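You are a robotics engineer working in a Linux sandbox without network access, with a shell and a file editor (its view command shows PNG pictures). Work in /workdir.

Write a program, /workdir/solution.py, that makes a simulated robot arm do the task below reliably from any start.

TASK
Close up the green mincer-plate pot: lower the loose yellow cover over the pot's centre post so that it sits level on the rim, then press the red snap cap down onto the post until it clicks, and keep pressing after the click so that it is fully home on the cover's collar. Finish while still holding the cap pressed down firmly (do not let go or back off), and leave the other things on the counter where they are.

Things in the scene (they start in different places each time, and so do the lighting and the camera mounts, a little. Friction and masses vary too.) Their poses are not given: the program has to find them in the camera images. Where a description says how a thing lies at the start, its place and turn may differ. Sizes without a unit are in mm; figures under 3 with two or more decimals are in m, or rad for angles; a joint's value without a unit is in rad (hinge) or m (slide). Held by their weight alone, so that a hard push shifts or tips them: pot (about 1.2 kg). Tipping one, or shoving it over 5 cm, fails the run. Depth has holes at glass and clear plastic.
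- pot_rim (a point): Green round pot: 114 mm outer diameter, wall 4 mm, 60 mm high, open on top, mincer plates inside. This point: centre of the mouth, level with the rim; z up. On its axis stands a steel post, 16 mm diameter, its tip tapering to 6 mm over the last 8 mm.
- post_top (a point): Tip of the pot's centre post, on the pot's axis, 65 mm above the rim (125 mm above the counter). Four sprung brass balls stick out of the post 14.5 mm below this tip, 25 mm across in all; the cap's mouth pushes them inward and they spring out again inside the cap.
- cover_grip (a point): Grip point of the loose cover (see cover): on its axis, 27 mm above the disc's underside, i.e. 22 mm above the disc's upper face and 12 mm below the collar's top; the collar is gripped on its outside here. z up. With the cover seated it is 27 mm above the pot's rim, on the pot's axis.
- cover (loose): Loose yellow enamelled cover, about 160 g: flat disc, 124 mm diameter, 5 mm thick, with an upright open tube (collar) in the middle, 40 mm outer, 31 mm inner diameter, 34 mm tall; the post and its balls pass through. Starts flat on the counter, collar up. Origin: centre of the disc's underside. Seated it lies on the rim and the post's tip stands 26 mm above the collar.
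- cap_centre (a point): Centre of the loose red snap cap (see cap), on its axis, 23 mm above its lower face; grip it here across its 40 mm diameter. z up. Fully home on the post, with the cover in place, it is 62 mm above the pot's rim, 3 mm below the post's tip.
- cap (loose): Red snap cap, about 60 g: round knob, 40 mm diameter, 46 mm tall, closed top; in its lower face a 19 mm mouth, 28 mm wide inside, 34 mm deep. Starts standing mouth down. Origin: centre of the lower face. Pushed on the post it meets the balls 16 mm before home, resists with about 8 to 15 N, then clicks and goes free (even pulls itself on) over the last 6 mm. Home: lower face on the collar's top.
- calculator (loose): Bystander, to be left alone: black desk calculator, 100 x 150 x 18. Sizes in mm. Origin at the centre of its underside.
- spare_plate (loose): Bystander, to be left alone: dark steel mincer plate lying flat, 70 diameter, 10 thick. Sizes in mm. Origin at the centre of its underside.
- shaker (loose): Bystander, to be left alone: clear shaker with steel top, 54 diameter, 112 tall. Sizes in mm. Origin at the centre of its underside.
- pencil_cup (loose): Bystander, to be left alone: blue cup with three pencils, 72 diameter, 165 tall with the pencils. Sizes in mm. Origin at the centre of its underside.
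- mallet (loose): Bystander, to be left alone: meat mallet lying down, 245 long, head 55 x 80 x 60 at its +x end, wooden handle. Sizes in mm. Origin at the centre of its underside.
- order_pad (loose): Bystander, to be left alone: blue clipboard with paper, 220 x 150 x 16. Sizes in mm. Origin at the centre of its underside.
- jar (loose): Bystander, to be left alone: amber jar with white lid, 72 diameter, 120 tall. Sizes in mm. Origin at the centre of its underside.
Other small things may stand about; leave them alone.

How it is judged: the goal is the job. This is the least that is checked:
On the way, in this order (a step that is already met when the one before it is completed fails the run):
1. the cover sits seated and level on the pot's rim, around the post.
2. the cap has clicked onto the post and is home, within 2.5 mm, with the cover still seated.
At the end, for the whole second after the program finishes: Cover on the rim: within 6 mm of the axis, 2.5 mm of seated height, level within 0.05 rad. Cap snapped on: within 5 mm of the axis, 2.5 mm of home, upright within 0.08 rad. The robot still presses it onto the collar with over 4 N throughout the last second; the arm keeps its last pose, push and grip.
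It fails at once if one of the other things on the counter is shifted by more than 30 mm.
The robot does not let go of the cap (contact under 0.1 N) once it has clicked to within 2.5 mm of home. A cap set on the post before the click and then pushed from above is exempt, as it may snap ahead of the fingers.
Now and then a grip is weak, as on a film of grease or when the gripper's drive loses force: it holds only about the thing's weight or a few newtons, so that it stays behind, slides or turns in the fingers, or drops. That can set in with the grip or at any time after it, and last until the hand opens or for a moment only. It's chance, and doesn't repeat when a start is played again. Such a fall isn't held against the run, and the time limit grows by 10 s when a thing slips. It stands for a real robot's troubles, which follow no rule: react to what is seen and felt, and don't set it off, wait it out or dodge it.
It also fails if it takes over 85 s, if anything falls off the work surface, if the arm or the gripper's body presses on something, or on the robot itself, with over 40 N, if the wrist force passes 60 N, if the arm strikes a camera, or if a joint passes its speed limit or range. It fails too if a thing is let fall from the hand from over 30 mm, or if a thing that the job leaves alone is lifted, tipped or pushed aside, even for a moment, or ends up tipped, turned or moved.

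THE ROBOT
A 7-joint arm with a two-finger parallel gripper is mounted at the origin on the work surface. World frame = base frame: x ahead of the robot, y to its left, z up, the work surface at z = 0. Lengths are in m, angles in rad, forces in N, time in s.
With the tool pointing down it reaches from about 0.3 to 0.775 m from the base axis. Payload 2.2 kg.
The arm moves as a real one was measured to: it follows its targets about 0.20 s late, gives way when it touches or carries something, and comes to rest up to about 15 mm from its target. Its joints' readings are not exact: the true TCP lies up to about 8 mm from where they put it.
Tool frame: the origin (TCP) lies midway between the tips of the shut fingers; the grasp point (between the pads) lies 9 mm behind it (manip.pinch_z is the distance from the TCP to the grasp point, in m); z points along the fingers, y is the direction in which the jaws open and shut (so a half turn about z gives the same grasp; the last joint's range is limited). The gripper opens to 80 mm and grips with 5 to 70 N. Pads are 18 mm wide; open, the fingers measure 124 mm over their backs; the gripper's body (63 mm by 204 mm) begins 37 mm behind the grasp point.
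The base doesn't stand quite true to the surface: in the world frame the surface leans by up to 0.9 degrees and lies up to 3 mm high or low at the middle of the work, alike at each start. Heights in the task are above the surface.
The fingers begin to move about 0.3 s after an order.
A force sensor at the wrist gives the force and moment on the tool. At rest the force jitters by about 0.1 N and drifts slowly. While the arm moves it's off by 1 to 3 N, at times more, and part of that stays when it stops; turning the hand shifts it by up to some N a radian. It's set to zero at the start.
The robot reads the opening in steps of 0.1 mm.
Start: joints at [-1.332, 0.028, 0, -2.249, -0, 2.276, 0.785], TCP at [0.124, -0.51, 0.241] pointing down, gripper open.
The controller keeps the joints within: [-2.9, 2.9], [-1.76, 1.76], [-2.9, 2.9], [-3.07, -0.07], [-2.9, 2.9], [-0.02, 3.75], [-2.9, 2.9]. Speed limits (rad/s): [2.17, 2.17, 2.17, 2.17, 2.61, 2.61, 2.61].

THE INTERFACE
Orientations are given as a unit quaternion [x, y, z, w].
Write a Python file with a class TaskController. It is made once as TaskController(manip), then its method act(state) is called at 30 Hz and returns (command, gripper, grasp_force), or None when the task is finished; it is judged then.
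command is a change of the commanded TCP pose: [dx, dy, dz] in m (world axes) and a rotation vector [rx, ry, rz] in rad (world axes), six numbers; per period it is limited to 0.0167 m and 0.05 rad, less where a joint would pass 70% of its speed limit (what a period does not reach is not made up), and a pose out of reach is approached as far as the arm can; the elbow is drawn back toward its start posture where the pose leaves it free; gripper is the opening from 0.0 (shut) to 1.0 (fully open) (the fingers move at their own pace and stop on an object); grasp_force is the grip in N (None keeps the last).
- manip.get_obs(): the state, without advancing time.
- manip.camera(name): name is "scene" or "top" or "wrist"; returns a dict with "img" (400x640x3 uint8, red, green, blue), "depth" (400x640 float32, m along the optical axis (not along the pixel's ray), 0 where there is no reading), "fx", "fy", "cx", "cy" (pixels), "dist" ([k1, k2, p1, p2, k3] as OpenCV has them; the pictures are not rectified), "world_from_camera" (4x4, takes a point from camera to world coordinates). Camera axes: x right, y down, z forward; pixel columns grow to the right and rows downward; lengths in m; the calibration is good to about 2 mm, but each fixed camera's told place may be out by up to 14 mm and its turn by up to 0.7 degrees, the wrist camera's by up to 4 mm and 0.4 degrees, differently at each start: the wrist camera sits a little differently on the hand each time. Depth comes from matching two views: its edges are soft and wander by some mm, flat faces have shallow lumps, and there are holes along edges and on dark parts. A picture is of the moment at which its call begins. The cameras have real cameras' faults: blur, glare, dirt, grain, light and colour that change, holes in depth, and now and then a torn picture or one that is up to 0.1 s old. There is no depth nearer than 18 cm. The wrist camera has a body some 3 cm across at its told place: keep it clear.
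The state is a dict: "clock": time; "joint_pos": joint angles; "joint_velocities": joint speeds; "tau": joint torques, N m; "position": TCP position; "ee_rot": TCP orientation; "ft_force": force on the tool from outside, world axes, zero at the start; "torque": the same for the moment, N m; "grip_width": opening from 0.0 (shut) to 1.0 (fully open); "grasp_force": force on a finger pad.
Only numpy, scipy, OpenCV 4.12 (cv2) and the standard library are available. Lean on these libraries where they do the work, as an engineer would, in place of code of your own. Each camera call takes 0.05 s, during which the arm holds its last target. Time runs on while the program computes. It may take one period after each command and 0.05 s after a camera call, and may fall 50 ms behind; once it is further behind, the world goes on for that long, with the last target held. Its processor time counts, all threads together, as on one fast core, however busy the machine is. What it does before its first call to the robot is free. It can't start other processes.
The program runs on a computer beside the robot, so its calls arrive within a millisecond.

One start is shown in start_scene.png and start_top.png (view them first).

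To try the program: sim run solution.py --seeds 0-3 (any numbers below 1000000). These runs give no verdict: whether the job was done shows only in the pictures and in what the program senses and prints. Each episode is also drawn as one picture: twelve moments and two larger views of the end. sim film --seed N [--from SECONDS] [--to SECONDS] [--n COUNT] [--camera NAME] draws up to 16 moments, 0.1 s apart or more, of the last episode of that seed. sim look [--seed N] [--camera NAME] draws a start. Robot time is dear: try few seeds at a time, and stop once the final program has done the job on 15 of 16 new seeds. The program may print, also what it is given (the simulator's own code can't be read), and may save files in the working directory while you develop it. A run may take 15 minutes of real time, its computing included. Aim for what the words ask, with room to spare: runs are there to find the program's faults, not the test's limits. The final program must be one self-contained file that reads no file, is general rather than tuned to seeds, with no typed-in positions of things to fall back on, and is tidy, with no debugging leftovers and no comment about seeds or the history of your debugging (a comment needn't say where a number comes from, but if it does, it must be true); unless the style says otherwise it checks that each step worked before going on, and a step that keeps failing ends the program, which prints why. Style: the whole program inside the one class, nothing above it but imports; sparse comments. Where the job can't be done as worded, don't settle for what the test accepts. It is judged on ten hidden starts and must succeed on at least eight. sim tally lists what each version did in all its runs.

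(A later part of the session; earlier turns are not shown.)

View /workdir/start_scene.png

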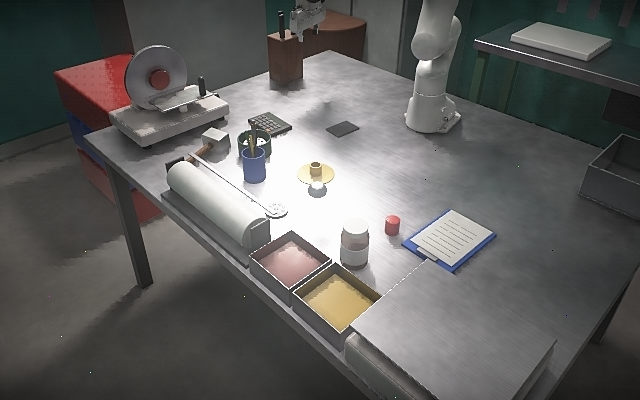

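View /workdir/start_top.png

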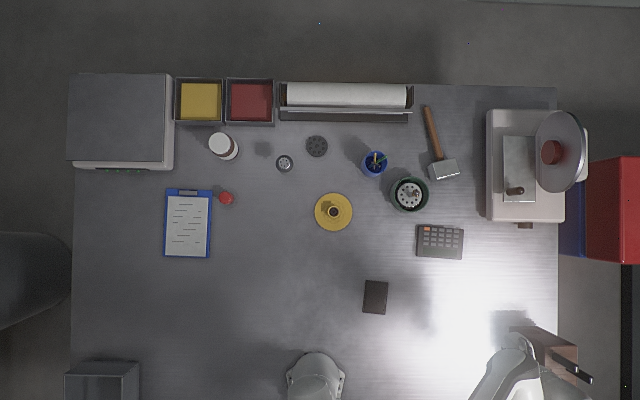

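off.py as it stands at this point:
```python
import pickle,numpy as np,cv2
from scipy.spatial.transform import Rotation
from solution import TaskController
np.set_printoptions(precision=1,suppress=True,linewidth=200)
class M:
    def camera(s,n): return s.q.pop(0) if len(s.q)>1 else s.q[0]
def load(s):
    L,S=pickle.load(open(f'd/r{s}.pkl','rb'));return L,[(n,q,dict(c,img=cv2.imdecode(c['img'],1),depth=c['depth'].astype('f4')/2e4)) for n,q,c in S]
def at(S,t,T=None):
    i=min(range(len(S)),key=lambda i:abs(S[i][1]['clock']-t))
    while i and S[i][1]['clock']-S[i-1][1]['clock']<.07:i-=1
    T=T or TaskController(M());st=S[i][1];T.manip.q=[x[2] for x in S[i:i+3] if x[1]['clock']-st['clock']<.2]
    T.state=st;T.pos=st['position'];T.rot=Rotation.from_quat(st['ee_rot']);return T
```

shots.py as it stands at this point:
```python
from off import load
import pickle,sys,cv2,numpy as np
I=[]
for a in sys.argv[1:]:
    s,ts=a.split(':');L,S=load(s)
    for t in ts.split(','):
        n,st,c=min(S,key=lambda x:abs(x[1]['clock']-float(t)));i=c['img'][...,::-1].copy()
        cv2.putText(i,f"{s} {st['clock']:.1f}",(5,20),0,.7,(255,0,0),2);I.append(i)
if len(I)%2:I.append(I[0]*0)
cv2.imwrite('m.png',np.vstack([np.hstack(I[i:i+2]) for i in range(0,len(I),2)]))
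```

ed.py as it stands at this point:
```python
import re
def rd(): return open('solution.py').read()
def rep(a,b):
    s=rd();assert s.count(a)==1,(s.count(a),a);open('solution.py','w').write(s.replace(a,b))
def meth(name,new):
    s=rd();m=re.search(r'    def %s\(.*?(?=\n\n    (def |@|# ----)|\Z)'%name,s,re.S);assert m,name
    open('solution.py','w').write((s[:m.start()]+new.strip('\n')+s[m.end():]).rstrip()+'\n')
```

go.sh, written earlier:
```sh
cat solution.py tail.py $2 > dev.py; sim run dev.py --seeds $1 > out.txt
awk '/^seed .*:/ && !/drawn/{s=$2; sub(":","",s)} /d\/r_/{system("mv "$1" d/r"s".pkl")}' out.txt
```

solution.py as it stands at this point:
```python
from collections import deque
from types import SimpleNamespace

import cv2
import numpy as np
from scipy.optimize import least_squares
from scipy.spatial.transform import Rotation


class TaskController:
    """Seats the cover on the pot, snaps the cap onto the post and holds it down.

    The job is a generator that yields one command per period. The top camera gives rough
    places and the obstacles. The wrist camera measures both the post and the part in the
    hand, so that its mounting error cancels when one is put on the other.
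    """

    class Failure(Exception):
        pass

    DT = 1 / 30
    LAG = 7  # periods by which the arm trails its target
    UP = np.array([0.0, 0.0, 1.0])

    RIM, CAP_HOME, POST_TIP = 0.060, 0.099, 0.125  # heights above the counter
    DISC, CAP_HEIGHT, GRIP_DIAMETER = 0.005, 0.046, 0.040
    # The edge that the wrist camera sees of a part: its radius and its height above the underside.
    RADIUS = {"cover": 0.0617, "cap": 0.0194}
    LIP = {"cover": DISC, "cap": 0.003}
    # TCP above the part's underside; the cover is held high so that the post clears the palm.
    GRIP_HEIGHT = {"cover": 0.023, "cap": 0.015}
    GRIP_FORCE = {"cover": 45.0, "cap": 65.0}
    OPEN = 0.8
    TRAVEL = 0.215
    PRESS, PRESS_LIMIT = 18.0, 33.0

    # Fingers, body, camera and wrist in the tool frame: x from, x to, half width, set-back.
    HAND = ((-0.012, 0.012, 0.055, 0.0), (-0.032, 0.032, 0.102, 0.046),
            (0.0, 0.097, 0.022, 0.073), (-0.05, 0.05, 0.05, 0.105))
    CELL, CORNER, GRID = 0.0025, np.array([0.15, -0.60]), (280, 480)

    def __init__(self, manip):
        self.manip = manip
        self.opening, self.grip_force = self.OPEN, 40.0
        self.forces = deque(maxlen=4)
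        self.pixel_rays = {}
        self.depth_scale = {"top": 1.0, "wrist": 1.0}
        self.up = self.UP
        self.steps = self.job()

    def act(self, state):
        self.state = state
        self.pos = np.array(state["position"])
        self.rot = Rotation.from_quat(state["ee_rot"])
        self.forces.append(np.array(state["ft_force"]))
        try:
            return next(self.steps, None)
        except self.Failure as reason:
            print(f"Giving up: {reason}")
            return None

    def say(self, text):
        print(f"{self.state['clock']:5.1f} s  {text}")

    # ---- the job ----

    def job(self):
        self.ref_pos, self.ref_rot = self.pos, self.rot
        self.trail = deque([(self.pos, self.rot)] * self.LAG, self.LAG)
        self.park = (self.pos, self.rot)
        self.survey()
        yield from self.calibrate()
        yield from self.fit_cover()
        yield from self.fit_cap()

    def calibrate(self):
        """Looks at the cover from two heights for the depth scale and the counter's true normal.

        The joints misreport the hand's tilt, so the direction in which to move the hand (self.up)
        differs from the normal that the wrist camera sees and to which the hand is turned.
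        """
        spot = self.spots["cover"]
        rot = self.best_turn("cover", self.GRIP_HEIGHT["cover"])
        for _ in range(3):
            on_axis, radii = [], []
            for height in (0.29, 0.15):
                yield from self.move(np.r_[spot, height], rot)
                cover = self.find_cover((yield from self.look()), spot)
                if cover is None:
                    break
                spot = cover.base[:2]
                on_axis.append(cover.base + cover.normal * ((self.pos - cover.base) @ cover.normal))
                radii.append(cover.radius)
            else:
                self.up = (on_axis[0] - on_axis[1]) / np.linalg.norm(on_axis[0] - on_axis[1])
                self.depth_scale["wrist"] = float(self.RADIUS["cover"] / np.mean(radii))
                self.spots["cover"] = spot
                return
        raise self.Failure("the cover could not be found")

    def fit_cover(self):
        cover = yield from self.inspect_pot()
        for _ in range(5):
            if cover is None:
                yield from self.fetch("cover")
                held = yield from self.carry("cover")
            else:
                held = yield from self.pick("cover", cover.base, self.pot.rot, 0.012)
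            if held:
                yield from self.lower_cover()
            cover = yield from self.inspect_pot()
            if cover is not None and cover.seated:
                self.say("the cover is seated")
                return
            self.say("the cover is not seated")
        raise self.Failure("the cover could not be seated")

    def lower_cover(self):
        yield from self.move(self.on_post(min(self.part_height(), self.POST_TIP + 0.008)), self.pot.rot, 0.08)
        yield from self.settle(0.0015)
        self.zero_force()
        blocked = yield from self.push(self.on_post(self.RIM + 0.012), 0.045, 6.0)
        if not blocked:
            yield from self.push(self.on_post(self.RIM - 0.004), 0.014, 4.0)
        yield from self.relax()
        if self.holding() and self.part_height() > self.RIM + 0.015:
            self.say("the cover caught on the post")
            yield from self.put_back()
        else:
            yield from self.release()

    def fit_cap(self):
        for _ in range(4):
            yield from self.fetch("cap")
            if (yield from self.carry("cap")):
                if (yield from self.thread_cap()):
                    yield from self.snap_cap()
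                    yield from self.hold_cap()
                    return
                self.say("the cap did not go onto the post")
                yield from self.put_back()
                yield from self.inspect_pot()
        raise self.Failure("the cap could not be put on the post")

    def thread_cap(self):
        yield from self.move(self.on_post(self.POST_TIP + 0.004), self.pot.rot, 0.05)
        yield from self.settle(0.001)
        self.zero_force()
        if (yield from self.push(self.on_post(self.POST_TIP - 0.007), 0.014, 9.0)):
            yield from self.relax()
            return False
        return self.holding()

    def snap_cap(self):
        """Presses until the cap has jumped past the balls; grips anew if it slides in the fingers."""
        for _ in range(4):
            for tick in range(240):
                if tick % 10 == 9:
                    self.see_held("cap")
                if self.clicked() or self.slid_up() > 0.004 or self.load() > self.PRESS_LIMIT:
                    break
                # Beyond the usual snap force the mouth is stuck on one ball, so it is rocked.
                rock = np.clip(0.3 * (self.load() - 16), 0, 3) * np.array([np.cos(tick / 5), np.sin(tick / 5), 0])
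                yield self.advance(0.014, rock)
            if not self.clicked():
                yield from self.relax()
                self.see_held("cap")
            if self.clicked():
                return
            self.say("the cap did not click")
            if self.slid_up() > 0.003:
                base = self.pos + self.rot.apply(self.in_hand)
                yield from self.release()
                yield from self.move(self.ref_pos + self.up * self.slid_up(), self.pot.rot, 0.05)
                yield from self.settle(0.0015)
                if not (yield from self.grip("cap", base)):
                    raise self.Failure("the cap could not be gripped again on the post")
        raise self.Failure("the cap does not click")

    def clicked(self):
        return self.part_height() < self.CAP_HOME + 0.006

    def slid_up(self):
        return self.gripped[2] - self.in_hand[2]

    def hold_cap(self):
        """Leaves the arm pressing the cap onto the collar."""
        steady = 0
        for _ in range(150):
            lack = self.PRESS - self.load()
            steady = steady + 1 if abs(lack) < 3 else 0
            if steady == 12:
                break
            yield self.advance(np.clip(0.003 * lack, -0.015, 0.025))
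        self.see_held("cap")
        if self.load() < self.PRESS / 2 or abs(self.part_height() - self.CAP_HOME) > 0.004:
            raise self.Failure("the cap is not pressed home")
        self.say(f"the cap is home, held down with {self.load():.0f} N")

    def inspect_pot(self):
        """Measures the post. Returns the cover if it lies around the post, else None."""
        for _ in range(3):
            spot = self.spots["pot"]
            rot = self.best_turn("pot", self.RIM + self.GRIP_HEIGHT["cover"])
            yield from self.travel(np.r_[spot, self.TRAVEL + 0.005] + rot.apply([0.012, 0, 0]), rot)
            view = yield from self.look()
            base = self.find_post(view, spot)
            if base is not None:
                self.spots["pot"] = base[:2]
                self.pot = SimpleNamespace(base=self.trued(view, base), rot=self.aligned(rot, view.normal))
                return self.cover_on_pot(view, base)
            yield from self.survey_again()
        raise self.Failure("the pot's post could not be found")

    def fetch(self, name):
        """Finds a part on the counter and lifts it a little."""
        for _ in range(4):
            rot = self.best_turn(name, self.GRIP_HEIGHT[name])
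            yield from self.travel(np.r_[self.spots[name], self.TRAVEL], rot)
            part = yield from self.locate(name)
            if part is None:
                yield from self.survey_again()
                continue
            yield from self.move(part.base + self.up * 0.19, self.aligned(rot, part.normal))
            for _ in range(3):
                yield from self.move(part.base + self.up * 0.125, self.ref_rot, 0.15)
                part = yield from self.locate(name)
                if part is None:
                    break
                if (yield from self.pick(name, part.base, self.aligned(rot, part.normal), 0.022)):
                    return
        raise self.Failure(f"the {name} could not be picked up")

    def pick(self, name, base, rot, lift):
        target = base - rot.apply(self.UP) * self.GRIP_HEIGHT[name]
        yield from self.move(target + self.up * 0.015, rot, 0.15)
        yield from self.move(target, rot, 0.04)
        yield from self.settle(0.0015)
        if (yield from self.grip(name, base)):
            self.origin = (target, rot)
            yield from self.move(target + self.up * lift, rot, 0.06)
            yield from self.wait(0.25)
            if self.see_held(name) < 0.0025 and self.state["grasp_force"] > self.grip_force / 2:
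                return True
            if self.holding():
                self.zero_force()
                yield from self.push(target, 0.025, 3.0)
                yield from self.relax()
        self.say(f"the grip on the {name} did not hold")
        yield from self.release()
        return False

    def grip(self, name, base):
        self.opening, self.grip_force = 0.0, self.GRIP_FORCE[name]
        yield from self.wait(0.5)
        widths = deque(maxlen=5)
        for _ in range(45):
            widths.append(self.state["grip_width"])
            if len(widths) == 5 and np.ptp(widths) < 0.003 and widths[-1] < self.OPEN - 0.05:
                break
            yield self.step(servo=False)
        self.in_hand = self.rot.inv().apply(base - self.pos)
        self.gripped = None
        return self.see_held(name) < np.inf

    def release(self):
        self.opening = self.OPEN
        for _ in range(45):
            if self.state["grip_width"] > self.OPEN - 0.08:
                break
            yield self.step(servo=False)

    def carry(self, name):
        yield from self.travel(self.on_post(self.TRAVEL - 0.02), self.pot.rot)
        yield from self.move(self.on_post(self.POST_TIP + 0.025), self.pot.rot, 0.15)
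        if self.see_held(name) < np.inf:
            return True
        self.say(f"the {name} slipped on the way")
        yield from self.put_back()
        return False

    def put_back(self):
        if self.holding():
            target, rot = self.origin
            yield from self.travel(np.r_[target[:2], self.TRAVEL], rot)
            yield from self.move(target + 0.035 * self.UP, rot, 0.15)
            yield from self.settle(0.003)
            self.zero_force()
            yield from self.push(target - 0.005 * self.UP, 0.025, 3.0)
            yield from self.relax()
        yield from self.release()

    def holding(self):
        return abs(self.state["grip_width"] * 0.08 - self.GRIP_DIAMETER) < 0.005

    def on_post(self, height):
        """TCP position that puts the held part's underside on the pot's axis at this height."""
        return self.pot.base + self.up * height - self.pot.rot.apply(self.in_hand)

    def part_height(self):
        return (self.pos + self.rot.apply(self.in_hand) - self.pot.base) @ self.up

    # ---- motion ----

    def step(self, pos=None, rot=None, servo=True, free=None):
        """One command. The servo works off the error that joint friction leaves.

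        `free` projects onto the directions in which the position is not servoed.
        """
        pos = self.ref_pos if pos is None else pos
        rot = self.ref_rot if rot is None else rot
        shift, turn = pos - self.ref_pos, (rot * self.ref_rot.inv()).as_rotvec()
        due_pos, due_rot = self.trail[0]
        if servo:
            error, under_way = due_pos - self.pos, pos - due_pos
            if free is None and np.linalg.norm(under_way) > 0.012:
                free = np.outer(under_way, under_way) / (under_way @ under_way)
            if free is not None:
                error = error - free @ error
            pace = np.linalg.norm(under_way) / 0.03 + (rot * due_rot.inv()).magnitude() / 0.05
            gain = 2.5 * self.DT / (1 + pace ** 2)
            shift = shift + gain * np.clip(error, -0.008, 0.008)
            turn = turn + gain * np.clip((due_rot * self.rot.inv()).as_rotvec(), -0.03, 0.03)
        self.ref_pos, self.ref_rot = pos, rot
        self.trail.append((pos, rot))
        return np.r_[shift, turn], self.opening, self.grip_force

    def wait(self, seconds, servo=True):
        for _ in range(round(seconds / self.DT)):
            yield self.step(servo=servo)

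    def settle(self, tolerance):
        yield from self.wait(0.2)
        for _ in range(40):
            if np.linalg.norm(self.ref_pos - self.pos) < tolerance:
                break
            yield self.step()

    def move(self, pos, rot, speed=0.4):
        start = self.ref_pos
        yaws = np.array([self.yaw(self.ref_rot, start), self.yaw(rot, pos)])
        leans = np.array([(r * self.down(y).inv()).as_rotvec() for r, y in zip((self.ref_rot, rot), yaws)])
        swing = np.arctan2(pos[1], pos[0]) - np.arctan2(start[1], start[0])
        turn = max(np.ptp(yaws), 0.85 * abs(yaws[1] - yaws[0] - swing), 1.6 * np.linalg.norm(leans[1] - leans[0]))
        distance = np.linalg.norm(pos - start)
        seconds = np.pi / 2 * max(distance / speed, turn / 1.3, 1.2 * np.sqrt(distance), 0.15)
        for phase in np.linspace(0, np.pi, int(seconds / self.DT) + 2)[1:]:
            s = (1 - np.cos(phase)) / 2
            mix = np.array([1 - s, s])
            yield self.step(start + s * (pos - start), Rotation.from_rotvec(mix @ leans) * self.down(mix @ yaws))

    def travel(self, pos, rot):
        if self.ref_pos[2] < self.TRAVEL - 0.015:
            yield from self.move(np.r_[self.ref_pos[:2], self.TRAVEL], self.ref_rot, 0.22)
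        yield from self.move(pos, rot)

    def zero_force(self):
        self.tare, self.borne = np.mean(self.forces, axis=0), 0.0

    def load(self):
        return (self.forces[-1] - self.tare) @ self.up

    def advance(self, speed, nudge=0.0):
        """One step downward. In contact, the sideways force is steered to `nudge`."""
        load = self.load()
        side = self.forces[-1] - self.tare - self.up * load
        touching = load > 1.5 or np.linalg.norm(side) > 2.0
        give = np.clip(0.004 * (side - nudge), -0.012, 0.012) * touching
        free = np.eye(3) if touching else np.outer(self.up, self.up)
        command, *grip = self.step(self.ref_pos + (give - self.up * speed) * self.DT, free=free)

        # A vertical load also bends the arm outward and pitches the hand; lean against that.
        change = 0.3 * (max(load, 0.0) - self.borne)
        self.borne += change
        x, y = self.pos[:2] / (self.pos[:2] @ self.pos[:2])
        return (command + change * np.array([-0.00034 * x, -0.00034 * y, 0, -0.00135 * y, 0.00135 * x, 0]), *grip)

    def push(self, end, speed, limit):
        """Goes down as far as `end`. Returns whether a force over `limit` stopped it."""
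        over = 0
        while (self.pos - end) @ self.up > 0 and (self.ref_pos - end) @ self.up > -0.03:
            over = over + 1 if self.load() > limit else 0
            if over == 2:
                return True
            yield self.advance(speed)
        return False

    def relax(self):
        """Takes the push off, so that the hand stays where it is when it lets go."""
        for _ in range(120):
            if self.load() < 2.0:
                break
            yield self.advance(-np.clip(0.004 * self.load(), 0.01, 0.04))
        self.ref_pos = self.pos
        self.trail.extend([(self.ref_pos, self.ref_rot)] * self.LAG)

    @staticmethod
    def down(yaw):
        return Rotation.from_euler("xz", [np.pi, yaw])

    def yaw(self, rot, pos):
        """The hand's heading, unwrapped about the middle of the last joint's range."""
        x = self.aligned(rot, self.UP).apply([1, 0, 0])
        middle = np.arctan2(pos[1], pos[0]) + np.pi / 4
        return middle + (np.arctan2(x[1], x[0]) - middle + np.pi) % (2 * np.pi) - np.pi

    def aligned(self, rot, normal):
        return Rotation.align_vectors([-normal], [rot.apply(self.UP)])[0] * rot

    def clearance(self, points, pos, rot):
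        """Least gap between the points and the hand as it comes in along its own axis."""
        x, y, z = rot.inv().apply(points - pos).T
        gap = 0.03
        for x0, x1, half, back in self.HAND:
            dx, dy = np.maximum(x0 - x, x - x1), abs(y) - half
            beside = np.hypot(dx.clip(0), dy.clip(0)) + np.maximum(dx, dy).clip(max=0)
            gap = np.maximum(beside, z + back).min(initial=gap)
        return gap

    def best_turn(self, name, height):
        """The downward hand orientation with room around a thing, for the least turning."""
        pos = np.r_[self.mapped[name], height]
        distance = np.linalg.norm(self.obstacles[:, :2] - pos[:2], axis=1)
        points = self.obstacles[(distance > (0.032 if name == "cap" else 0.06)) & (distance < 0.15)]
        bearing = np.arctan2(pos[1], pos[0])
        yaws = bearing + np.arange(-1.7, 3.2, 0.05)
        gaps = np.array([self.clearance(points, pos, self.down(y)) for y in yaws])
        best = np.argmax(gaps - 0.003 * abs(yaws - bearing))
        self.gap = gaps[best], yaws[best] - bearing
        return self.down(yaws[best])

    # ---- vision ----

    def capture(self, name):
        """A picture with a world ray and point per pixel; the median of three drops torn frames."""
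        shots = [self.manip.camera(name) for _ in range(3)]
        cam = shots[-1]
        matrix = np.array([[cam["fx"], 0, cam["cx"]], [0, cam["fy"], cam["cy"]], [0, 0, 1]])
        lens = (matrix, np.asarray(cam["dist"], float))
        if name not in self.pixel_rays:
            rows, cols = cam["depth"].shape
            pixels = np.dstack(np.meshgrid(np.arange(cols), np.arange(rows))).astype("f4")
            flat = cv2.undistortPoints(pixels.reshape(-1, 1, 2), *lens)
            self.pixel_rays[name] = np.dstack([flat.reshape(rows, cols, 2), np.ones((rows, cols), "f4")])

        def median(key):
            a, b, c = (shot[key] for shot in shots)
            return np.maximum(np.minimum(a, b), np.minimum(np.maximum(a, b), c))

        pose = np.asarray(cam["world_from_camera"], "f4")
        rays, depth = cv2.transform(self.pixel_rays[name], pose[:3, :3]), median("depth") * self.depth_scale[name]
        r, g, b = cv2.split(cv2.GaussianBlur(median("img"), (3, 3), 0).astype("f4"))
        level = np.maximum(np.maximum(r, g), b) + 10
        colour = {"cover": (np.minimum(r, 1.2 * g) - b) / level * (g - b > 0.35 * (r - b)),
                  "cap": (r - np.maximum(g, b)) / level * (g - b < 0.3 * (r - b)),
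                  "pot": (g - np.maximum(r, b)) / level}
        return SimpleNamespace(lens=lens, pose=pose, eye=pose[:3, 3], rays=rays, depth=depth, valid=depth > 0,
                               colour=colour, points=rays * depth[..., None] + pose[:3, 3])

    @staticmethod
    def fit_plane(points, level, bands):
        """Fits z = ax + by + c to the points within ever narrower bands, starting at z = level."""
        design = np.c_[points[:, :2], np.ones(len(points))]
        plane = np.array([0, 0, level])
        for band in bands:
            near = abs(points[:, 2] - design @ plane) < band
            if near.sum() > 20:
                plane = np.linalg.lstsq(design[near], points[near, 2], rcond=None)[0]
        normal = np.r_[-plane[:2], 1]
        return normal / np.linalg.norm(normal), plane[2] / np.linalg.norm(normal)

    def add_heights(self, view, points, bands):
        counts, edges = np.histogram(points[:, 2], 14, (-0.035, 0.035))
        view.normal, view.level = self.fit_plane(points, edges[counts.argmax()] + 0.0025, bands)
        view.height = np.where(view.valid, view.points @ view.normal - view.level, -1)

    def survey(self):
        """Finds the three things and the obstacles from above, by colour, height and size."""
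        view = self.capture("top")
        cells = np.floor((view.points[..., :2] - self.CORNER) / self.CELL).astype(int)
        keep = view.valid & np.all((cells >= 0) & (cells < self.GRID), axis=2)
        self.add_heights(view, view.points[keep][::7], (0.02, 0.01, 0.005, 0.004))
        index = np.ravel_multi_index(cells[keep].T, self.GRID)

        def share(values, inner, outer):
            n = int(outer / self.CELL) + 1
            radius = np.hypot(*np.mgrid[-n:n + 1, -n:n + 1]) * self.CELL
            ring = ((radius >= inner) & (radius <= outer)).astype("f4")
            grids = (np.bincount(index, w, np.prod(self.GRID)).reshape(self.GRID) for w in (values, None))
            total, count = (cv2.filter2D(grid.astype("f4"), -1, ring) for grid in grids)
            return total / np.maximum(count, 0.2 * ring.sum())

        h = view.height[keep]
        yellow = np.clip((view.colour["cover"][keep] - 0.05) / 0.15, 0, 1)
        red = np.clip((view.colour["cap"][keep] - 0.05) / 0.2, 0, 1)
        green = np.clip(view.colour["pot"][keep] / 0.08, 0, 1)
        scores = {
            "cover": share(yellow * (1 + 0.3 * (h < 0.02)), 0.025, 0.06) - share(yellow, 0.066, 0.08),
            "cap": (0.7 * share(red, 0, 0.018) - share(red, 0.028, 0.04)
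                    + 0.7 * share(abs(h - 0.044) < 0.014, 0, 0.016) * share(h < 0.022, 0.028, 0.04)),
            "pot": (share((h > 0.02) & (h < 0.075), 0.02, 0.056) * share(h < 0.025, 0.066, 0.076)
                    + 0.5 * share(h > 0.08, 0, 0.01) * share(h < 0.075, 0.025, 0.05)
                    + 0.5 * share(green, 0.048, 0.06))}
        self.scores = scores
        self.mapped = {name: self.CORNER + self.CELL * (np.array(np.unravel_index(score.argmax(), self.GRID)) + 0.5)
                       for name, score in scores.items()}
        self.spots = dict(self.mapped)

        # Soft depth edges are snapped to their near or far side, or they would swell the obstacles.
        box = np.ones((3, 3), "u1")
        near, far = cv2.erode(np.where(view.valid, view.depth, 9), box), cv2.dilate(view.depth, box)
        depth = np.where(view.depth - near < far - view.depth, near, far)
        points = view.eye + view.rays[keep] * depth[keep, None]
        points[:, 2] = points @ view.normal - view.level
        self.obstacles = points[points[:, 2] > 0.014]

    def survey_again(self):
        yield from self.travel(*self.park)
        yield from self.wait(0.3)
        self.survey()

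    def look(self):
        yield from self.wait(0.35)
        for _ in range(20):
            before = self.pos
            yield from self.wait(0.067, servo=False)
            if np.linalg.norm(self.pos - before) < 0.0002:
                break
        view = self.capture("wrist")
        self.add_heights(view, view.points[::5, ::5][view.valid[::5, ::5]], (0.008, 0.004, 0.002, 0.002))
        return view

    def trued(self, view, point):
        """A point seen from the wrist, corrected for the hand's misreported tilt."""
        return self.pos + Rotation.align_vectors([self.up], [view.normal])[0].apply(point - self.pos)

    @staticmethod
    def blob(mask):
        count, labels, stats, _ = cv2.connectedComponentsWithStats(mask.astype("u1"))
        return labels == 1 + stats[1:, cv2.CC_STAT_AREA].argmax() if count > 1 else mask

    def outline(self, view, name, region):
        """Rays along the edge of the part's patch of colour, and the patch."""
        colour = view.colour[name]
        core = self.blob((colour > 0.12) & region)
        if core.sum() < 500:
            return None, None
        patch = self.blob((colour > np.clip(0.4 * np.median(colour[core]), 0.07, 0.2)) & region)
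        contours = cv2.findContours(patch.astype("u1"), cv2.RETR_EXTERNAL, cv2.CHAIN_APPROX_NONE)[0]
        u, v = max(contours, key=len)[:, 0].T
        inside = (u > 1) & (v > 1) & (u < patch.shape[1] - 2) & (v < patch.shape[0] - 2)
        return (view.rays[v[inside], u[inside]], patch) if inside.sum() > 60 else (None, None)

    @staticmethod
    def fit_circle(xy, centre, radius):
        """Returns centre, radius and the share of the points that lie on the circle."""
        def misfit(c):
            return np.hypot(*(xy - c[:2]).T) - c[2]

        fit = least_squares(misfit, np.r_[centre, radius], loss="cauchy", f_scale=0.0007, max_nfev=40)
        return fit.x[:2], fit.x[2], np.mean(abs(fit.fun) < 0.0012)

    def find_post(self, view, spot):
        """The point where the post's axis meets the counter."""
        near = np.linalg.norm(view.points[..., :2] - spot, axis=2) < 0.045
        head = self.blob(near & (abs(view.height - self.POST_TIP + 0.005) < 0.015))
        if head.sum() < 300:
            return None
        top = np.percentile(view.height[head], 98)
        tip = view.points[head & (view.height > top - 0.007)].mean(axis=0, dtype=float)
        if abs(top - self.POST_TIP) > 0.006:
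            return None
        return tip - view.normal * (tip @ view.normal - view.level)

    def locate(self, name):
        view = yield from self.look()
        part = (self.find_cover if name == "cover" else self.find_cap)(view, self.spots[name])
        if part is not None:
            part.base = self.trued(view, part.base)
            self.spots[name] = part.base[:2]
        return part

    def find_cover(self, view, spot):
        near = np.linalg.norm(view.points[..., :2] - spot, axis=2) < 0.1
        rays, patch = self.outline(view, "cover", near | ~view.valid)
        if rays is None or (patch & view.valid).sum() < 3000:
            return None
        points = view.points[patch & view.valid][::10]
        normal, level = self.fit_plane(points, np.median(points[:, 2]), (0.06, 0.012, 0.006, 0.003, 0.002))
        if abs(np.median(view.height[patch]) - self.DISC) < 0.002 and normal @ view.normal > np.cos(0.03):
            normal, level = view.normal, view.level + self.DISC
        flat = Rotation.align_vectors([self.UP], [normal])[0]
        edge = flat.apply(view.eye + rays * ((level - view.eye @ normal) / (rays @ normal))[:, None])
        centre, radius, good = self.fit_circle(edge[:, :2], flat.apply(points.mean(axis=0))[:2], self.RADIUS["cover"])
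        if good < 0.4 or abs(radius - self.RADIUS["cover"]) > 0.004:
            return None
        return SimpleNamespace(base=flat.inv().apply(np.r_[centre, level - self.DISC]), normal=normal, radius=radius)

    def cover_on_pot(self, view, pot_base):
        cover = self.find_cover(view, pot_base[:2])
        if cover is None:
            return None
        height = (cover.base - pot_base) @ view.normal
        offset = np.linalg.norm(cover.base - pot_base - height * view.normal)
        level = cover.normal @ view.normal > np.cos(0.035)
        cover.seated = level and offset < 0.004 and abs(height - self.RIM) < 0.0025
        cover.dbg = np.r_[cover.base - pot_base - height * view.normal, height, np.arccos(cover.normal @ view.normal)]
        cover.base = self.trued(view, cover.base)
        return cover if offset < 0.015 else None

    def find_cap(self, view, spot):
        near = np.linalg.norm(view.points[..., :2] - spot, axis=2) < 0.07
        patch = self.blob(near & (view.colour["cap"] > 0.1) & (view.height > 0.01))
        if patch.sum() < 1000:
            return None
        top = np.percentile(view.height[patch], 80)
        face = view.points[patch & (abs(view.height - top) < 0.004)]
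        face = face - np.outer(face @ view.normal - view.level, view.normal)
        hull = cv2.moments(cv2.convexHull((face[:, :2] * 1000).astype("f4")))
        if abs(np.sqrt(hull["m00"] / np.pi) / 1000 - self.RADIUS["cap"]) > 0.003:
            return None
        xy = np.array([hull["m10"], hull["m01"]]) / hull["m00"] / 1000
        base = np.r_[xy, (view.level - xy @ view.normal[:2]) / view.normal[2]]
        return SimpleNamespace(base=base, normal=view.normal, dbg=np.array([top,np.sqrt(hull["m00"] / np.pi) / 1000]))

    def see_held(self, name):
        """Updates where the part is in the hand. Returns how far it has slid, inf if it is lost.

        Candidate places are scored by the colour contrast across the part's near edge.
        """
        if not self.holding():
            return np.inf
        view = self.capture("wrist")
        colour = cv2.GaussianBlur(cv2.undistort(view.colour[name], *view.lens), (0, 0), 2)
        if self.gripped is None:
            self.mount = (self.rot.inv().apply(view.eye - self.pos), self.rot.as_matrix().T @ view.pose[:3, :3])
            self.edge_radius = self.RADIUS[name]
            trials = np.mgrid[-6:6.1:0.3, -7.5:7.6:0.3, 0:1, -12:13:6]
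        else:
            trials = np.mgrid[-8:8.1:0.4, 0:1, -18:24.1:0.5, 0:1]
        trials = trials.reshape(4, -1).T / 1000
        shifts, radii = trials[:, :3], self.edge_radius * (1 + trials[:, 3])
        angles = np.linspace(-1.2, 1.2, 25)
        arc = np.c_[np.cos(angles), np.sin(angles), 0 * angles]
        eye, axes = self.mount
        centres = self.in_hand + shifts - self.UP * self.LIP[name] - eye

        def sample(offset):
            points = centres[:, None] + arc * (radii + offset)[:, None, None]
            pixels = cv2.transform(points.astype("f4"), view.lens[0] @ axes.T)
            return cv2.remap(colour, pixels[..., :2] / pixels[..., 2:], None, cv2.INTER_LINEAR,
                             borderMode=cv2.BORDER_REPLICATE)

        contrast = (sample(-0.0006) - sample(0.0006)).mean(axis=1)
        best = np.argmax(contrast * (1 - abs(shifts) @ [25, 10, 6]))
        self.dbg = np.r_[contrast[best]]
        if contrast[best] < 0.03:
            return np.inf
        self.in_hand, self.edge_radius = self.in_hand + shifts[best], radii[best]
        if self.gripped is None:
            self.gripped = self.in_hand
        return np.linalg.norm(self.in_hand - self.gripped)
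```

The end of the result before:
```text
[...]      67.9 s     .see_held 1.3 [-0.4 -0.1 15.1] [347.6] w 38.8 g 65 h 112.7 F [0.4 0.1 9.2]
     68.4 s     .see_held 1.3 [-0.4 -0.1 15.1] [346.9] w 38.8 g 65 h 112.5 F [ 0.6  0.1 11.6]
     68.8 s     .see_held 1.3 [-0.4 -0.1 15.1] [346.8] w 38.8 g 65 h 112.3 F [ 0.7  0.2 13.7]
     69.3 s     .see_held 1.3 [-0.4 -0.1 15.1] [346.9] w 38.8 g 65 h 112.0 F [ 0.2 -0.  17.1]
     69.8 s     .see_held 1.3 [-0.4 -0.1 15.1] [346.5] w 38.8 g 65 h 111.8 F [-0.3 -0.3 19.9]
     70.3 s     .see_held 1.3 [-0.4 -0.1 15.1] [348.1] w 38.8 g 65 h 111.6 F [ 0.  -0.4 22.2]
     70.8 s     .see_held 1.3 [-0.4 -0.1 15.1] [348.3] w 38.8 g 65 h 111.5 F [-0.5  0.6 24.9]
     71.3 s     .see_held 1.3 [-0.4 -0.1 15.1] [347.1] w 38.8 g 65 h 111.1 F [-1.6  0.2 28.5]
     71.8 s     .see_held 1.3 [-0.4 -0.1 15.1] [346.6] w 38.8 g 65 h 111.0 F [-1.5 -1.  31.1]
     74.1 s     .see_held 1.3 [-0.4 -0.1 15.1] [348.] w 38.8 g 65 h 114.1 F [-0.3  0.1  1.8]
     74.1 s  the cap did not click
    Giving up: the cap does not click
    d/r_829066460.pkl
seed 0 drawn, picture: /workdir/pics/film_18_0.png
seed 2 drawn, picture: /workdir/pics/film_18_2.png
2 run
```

```bash
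cd /workdir; cat > t8.py <<'E'
from off import *
for s,t0,t1 in((0,48.1,57),(2,38.7,48)):
  L,S=load(s);t=np.array([l['clock'] for l in L]);R=Rotation.from_quat([l['ee_rot'] for l in L])
  F=np.array([l['ft_force'] for l in L]);Q=np.array([l['torque'] for l in L]);z=abs(t-t0+.05)<.1
  F=R.inv().apply(F-F[z].mean(0));Q=R.inv().apply(Q-Q[z].mean(0));m=(t>t0)&(F[:,2]<-8)
  print(np.linalg.lstsq(np.c_[F[m],np.ones(m.sum())],Q[m],rcond=None)[0]*1e3)
  for i in np.nonzero((t>t0+.6)&(t<t0+4.5))[0][::3]: print('%.1f'%t[i],L[i]['position']*1e3,F[i],Q[i]*1e3,L[i]['rerr']*1e3)
E
python3 t8.py; python3 shots.py 2:25.6,37.4,40,45.8 0:10,28.7
```

View /workdir/m.png

```text
[[  10.4  247.7   -3.3]
 [-220.5    9.3    4.3]
 [  -2.     0.3   -0.1]
 [  92.6    2.3   -3.4]]
48.7 [ 463.4 -304.9  140.5] [ 0.4  0.8 -0.5] [ 3.6 -5.  -6.9] [ 4.6 -2.  -0.6]
48.8 [ 463.5 -304.9  139.1] [-0.2  0.5 -0.2] [ 6.6 -9.9 -5. ] [ 5.1 -2.2 -0.7]
48.9 [ 463.7 -304.9  137.6] [ 0.   0.5 -0.2] [ 5.1 -4.8  3.4] [ 5.3 -2.7 -0.7]
49.0 [ 463.8 -304.9  136.2] [ 0.4  0.3 -0.8] [ -3.5 -27.3   2.3] [ 5.4 -3.3 -0.8]
49.1 [ 463.5 -304.7  134.9] [-0.9  0.5 -1.7] [ -22.4 -230.6    2.7] [ 6.5 -2.6 -1. ]
49.2 [ 462.9 -304.4  133.8] [-1.1  0.2 -0.7] [-16.4 -75.8  -8.4] [ 7.5 -2.  -1.2]
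49.3 [ 462.9 -304.4  133. ] [-1.4  0.4 -3.7] [ -49.4 -296.3    0.9] [ 7.3 -3.1 -1.4]
49.4 [ 462.9 -304.4  133. ] [-1.2  0.6 -4.4] [ -46.1 -312.9    1.9] [ 7.5 -3.7 -1.6]
49.7 [ 462.7 -304.3  132.7] [-0.8  0.6 -5.3] [ -35.5 -232.9   -4.1] [ 7.  -3.6  0.3]
49.8 [ 462.7 -304.3  132.6] [-0.7  0.8 -5.4] [ -54.5 -218.5   -9.2] [ 6.7 -3.4  1. ]
49.9 [ 462.5 -304.2  132.4] [-0.7  0.5 -6. ] [ -14.  -210.6   -5.8] [ 5.9 -2.8  2.8]
50.0 [ 462.3 -304.1  132.1] [-0.8  0.5 -6.5] [  14.1 -240.7    2.7] [ 4.8 -2.3  5. ]
50.2 [ 462.  -303.9  131.5] [-0.9  0.3 -7.4] [  34.7 -220.9    6.1] [ 2.8 -2.1  8.6]
50.3 [ 462.  -303.8  131.5] [-0.5  0.2 -8.2] [  47.9 -188.     1.8] [ 2.4 -2.   9.4]
50.4 [ 462.  -303.8  131.4] [-0.7  0.2 -9. ] [  60.8 -193.8    5.3] [ 1.9 -2.  10.3]
50.7 [ 462.  -303.8  131.3] [ -0.9   0.  -10.2] [  60.3 -216.9   -9.8] [ 1.  -1.8  9.9]
50.8 [ 461.9 -303.8  131.2] [ -0.6   0.2 -10.7] [  48.6 -172.6   -7.1] [ 0.8 -1.6  9.1]
50.9 [ 461.9 -303.7  131.2] [ -0.7   0.2 -11.5] [  44.5 -139.5   -3.5] [ 0.5 -1.4  7.4]
51.1 [ 461.9 -303.7  131. ] [ -0.6   0.6 -12.7] [  37.2 -143.4   -3.8] [-0.4 -1.3  3.2]
51.2 [ 461.9 -303.6  131. ] [ -0.3   0.4 -13. ] [  30.6 -122.3  -10.7] [-0.4 -1.2  2.6]
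51.3 [ 461.8 -303.6  130.9] [ -0.2   0.5 -13.7] [ 34.7 -98.5 -11.9] [-0.5 -1.2  1.9]
51.4 [ 461.8 -303.6  130.9] [ -0.3   0.4 -14.1] [ 34.7 -86.5 -10.2] [-0.5 -1.1  1.3]
51.7 [ 461.8 -303.6  130.8] [ -0.3   0.3 -15.1] [  49.  -101.3   -6. ] [-0.5 -1.3  0. ]
51.8 [ 461.7 -303.5  130.8] [ -0.1   0.4 -15.8] [ 37.7 -57.4 -13. ] [-0.5 -1.2 -0.1]
51.9 [ 461.7 -303.5  130.7] [ -0.    0.4 -16.4] [ 28.7 -35.7  -2.3] [-0.6 -1.1 -0.1]
52.1 [ 461.7 -303.5  130.6] [ -0.1   0.5 -17. ] [ 26.5 -46.6  -3.2] [-0.8 -1.2 -0.1]
52.2 [ 461.7 -303.5  130.6] [ -0.    0.4 -17.5] [ 26.  -50.5   5.4] [-0.8 -1.2 -0.1]
52.3 [ 461.6 -303.4  130.5] [  0.    0.6 -18.4] [ 30.2 -34.9   6. ] [-0.8 -1.2 -0.3]
52.6 [ 461.5 -303.4  130.3] [  0.2   0.3 -19.3] [80.  -0.5 -5. ] [-0.6 -1.5 -0. ]
[[  -4.2  228.5   -1. ]
 [-210.3   -1.9    2.4]
 [  -0.1   -1.    -0.5]
 [  58.3  -21.9   -7.4]]
39.3 [514.9  47.4 138.3] [-0.   0.7  0.2] [10.5  2.2  5.6] [-2.2  1.3  0.1]
39.4 [515.   47.4 136.8] [ 0.5  0.  -0. ] [ 3.4  4.7 -3.7] [-2.2  1.1  0.1]
39.5 [515.1  47.4 135.4] [ 0.2 -0.1  0.3] [15.2  4.3 -3.8] [-2.2  0.9  0.1]
39.6 [515.2  47.4 134. ] [0.3 0.6 0.1] [10.2 -6.5  6.7] [-2.2  0.6  0.2]
39.7 [515.3  47.4 132.7] [-0.5  0.3 -1. ] [  78.5 -115.6    2.9] [-2.2  0.4  0.3]
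39.8 [515.1  47.8 131.5] [-0.4 -0.1 -0.3] [  74.2 -135.     1.5] [-2.3  1.5  1.1]
39.9 [515.2  48.  130.9] [-1.4 -0.3 -2.5] [  95.7 -318.6   -1.4] [-2.4  1.2  1.5]
40.0 [515.2  48.  130.9] [-1.5 -0.2 -2.7] [ 106.8 -326.3   -1.6] [-2.7  1.2  1.6]
40.3 [515.1  48.  130.8] [-1.2 -0.2 -3.2] [ 117.6 -299.9   -3.4] [-3.1  1.3  1.8]
40.4 [515.1  48.  130.7] [-1.1 -0.3 -3.9] [ 126.5 -282.4   -3.1] [-3.2  1.4  1.9]
40.5 [515.2  48.  130.7] [-1.6 -0.2 -4.9] [ 131.2 -320.5   -8.1] [-3.4  1.3  1.9]
40.7 [515.2  48.3 130.4] [-1.3 -0.4 -5.7] [ 148.5 -319.9   -5.7] [-3.6  1.   2.5]
40.8 [515.1  48.3 130.3] [-1.1 -0.4 -6.1] [ 165.3 -276.8    0.8] [-3.6  0.9  2.6]
40.9 [515.1  48.4 130.1] [-0.9 -0.6 -6.8] [ 154.7 -255.1   -5.5] [-3.6  0.1  2.8]
41.2 [514.3  48.5 129.1] [-1.3 -0.2 -8.2] [ 138.4 -307.7   -4. ] [-3.6 -0.9  3.2]
41.3 [514.3  48.5 129.1] [-1.1 -0.1 -8.6] [ 141.1 -271.6   -3.2] [-3.7 -0.9  3.2]
41.4 [514.3  48.4 129.1] [-0.9 -0.2 -9.4] [ 140.7 -221.     3. ] [-3.7 -0.9  3.3]
41.5 [514.3  48.4 129. ] [ -0.8  -0.1 -10.3] [ 136.9 -223.9    2.8] [-3.8 -1.3  3.3]
41.7 [514.2  48.4 128.9] [ -0.7  -0.3 -11.3] [ 142.4 -206.3   -7.5] [-3.9 -1.7  3.4]
41.8 [514.2  48.4 128.9] [ -0.5  -0.  -11.9] [ 144.  -149.6   -5.2] [-3.9 -1.7  3.4]
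41.9 [514.1  48.4 128.8] [ -0.5  -0.3 -12.9] [ 138.  -127.     3.4] [-3.9 -1.8  3.4]
42.2 [514.1  48.4 128.7] [ -0.5  -0.2 -13.9] [ 115.1 -135.5   -6.6] [-3.  -2.1  1.7]
42.3 [514.   48.4 128.7] [ -0.2  -0.1 -14.2] [122.2 -69.6  -3.3] [-2.7 -2.   1.2]
42.4 [513.9  48.4 128.5] [  0.1   0.2 -15.2] [ 66.7 -29.5 -11.8] [-2.2 -1.9  0.3]
42.6 [513.8  48.4 128.4] [  0.1   0.2 -16. ] [ 71.  -22.9  -0.7] [-1.  -1.8 -1.9]
42.7 [513.8  48.4 128.4] [  0.2   0.1 -16.4] [69.4 19.8 -6.6] [-0.9 -1.8 -2.2]
42.8 [513.8  48.4 128.4] [  0.4   0.2 -16.9] [59.8 55.6 -2.4] [-0.7 -1.7 -2.6]
42.9 [513.7  48.4 128.3] [  0.3   0.3 -17.5] [52.2 58.4 -5.8] [-0.6 -1.8 -2.9]
43.2 [513.7  48.4 128.3] [  0.3   0.3 -18.3] [58.9 46.9 -6.3] [-0.4 -2.1 -3.3]
```

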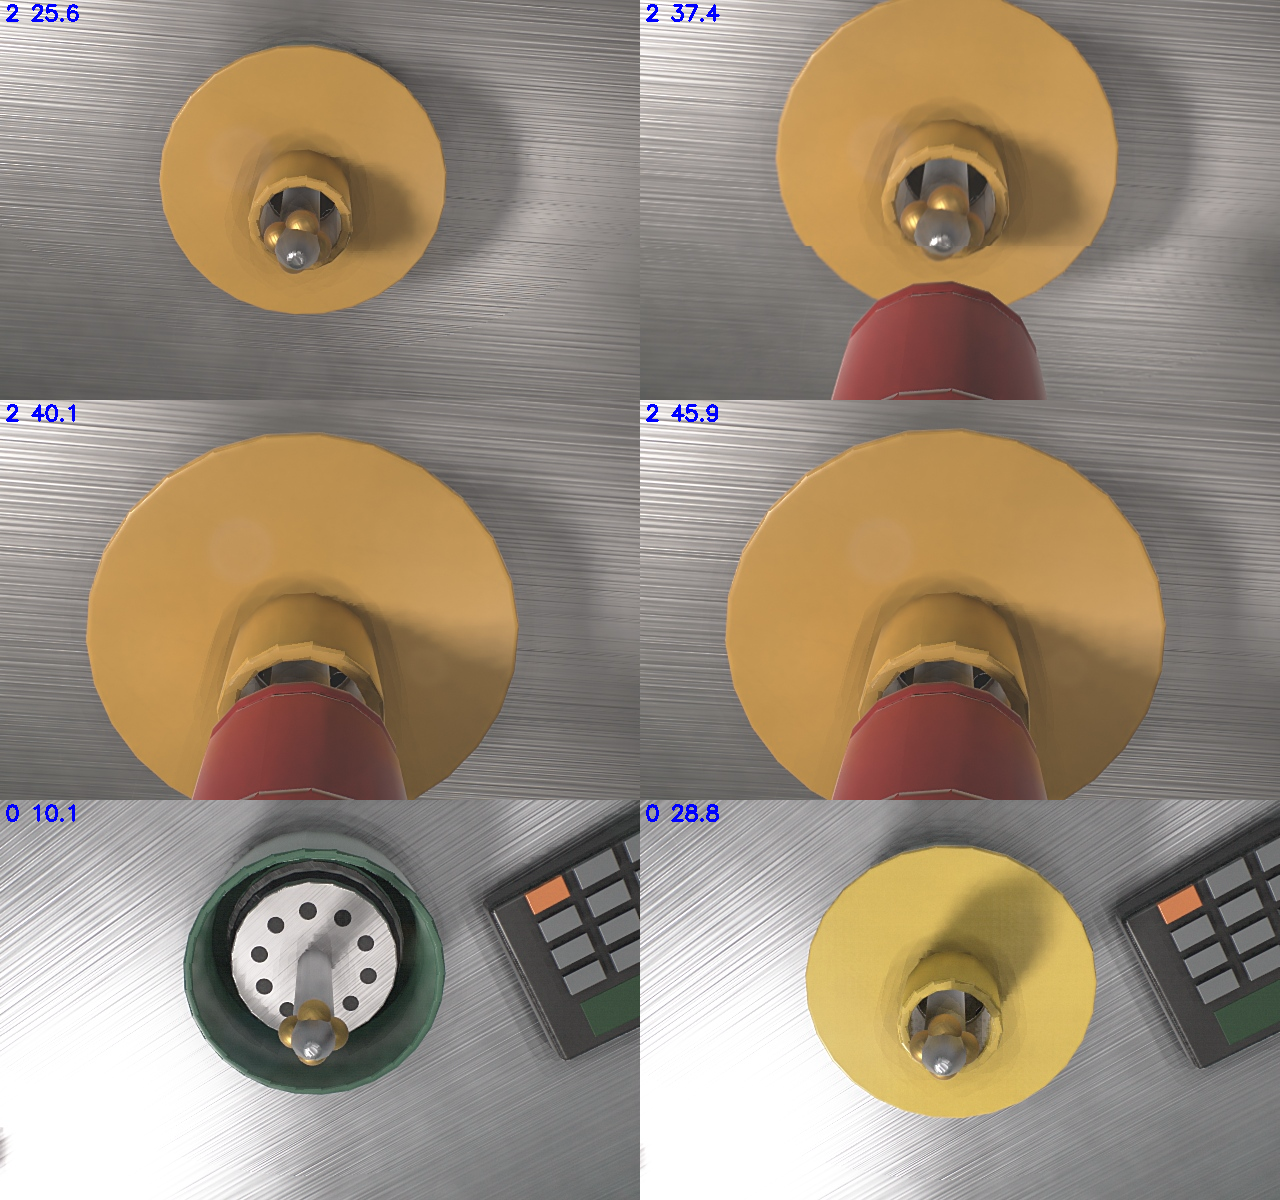

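```bash
cd /workdir; cat > p3.py <<'E'
from ed import *
rep('''    def advance(self, speed, nudge=0.0):
        """One step downward. In contact, the sideways force is steered to `nudge`."""''','''    def advance(self, speed, rot=None):
        """One step downward. In contact, the hand gives way to sideways force."""''')
rep("(side - nudge)","side")
rep("* self.DT, free=free)","* self.DT, rot, free=free)")
rep('''                # Beyond the usual snap force the mouth is stuck on one ball, so it is rocked.
                rock = np.clip(0.3 * (self.load() - 16), 0, 3) * np.array([np.cos(tick / 5), np.sin(tick / 5), 0])
                yield self.advance(0.014, rock)
''','''                # Pushed straight, the mouth sticks on the balls; turning it to and fro frees it.
                yield self.advance(0.014, self.pot.rot * Rotation.from_euler("z", 0.2 * np.sin(tick / 6)))
''')
E
python3 p3.py; sh go.sh 2; grep -v -e best_turn -e locate out.txt | sed -n '1,2p;20,60p'
```

```text
seed 2: ran (75.28 s, 0.36 s of it while the program computed)
  peaks (forces smoothed over 0.04 s; joint_speed as a share of its limit): {'wrist_N': 34.77, 'joint_speed': 0.58}
     37.4 s     .see_held 0.5 [ 0.4 -0.1 13.6] [339.] w 38.8 g 65 h 173.7 F [-0.1  2.2  1.8]
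     38.7 s     .settle None [ 0.3  0.  -0.8] [-0.4 -1.5 -0.2]
     39.7 s     .push False h 117.9 F [-0.6 -0.4  1. ]
     40.0 s     .see_held 0.4 [ 0.  -0.1 14.1] [331.3] w 38.8 g 65 h 115.5 F [-2.6  0.3  3.6]
     40.5 s     .see_held 0.4 [ 0.  -0.1 14.1] [331.] w 38.8 g 65 h 115.1 F [-0.8  0.5  4.7]
     41.0 s     .see_held 1.3 [-0.4 -0.1 15.1] [350.7] w 38.8 g 65 h 112.9 F [-0.9 -0.4  7.9]
     41.5 s     .see_held 1.3 [-0.4 -0.1 15.1] [349.7] w 38.8 g 65 h 112.6 F [-0.9  0.1  9.7]
     42.0 s     .see_held 1.3 [-0.4 -0.1 15.1] [335.5] w 38.8 g 65 h 112.2 F [-0.7  1.3 14.1]
     42.5 s     .see_held 1.3 [-0.4 -0.1 15.1] [337.9] w 38.8 g 65 h 111.9 F [-0.8 -0.4 17.6]
     42.9 s     .see_held 1.3 [-0.4 -0.1 15.1] [355.3] w 38.8 g 65 h 111.6 F [-0.6 -0.9 20. ]
     43.4 s     .see_held 1.3 [-0.4 -0.1 15.1] [351.5] w 38.8 g 65 h 111.4 F [ 0.   2.3 23.1]
     43.9 s     .see_held 1.3 [-0.4 -0.1 15.1] [339.9] w 38.8 g 65 h 111.2 F [-0.2  0.1 25.4]
     44.4 s     .see_held 1.3 [-0.4 -0.1 15.1] [341.9] w 38.8 g 65 h 111.1 F [ 0.2  0.2 26.3]
     44.9 s     .see_held 1.3 [-0.4 -0.1 15.1] [357.2] w 38.8 g 65 h 110.8 F [-0.8  0.  29.4]
     45.4 s     .see_held 1.3 [-0.4 -0.1 15.1] [345.8] w 38.8 g 65 h 110.5 F [-0.6  1.1 32.1]
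     47.4 s     .see_held 1.3 [-0.4 -0.1 15.1] [338.7] w 38.8 g 65 h 113.9 F [ 0.5 -0.5  1.9]
     47.4 s  the cap did not click
     47.8 s     .see_held 1.3 [-0.4 -0.1 15.1] [328.9] w 38.8 g 65 h 114.1 F [ 0.1 -0.2  2.6]
     48.3 s     .see_held 1.3 [-0.4 -0.1 15.1] [323.3] w 38.8 g 65 h 114.0 F [1.1 0.3 3. ]
     48.8 s     .see_held 1.3 [-0.4 -0.1 15.1] [346.2] w 38.8 g 65 h 113.4 F [-0.1  0.   4.1]
     49.3 s     .see_held 1.3 [-0.4 -0.1 15.1] [345.8] w 38.8 g 65 h 112.8 F [-0.1  0.5  7.5]
     49.8 s     .see_held 1.3 [-0.4 -0.1 15.1] [328.1] w 38.8 g 65 h 112.5 F [ 0.1  1.  10.6]
     50.2 s     .see_held 1.3 [-0.4 -0.1 15.1] [334.8] w 38.8 g 65 h 112.2 F [ 0.3 -1.3 13.5]
     50.7 s     .see_held 1.3 [-0.4 -0.1 15.1] [350.9] w 38.8 g 65 h 112.0 F [-0.6 -0.8 15.4]
     51.2 s     .see_held 1.3 [-0.4 -0.1 15.1] [344.7] w 38.8 g 65 h 111.8 F [-1.1  0.5 17.3]
     51.7 s     .see_held 1.3 [-0.4 -0.1 15.1] [331.5] w 38.8 g 65 h 111.6 F [-0.9  0.  21.1]
     52.2 s     .see_held 1.3 [-0.4 -0.1 15.1] [337.1] w 38.8 g 65 h 111.3 F [ 0.6  0.8 23.9]
     52.6 s     .see_held 1.3 [-0.4 -0.1 15.1] [352.3] w 38.8 g 65 h 111.2 F [-1.8 -0.5 26. ]
     53.1 s     .see_held 1.3 [-0.4 -0.1 15.1] [340.3] w 38.8 g 65 h 110.9 F [ 0.3  0.6 28.8]
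     53.6 s     .see_held 1.3 [-0.4 -0.1 15.1] [335.7] w 38.8 g 65 h 110.7 F [-0.4  0.1 30.5]
     56.1 s     .see_held 1.3 [-0.4 -0.1 15.1] [355.4] w 38.8 g 65 h 114.0 F [-0.3 -0.3  1.4]
     56.1 s  the cap did not click
     56.5 s     .see_held 1.3 [-0.4 -0.1 15.1] [348.5] w 38.8 g 65 h 114.0 F [0.1 0.6 2.4]
     57.0 s     .see_held 1.3 [-0.4 -0.1 15.1] [347.] w 38.8 g 65 h 113.8 F [ 0.6 -0.6  3.5]
     57.5 s     .see_held 1.7 [-0.4 -0.1 15.6] [358.2] w 38.8 g 65 h 113.0 F [0.7 0.1 4.5]
     58.0 s     .see_held 1.7 [-0.4 -0.1 15.6] [356.2] w 38.8 g 65 h 112.7 F [-0.5 -0.   5.9]
     58.5 s     .see_held 1.3 [-0.4 -0.1 15.1] [345.8] w 38.8 g 65 h 112.6 F [ 0.8  0.1 10.1]
     58.9 s     .see_held 1.3 [-0.4 -0.1 15.1] [346.2] w 38.8 g 65 h 112.4 F [ 0.2  0.4 10.8]
     59.4 s     .see_held 1.3 [-0.4 -0.1 15.1] [359.8] w 38.8 g 65 h 112.1 F [-0.1 -1.6 13.4]
     59.9 s     .see_held 1.3 [-0.4 -0.1 15.1] [355.8] w 38.8 g 65 h 111.9 F [ 0.3  0.8 17.5]
     60.4 s     .see_held 1.3 [-0.4 -0.1 15.1] [345.2] w 38.8 g 65 h 111.6 F [ 0.1  0.6 19.5]
```

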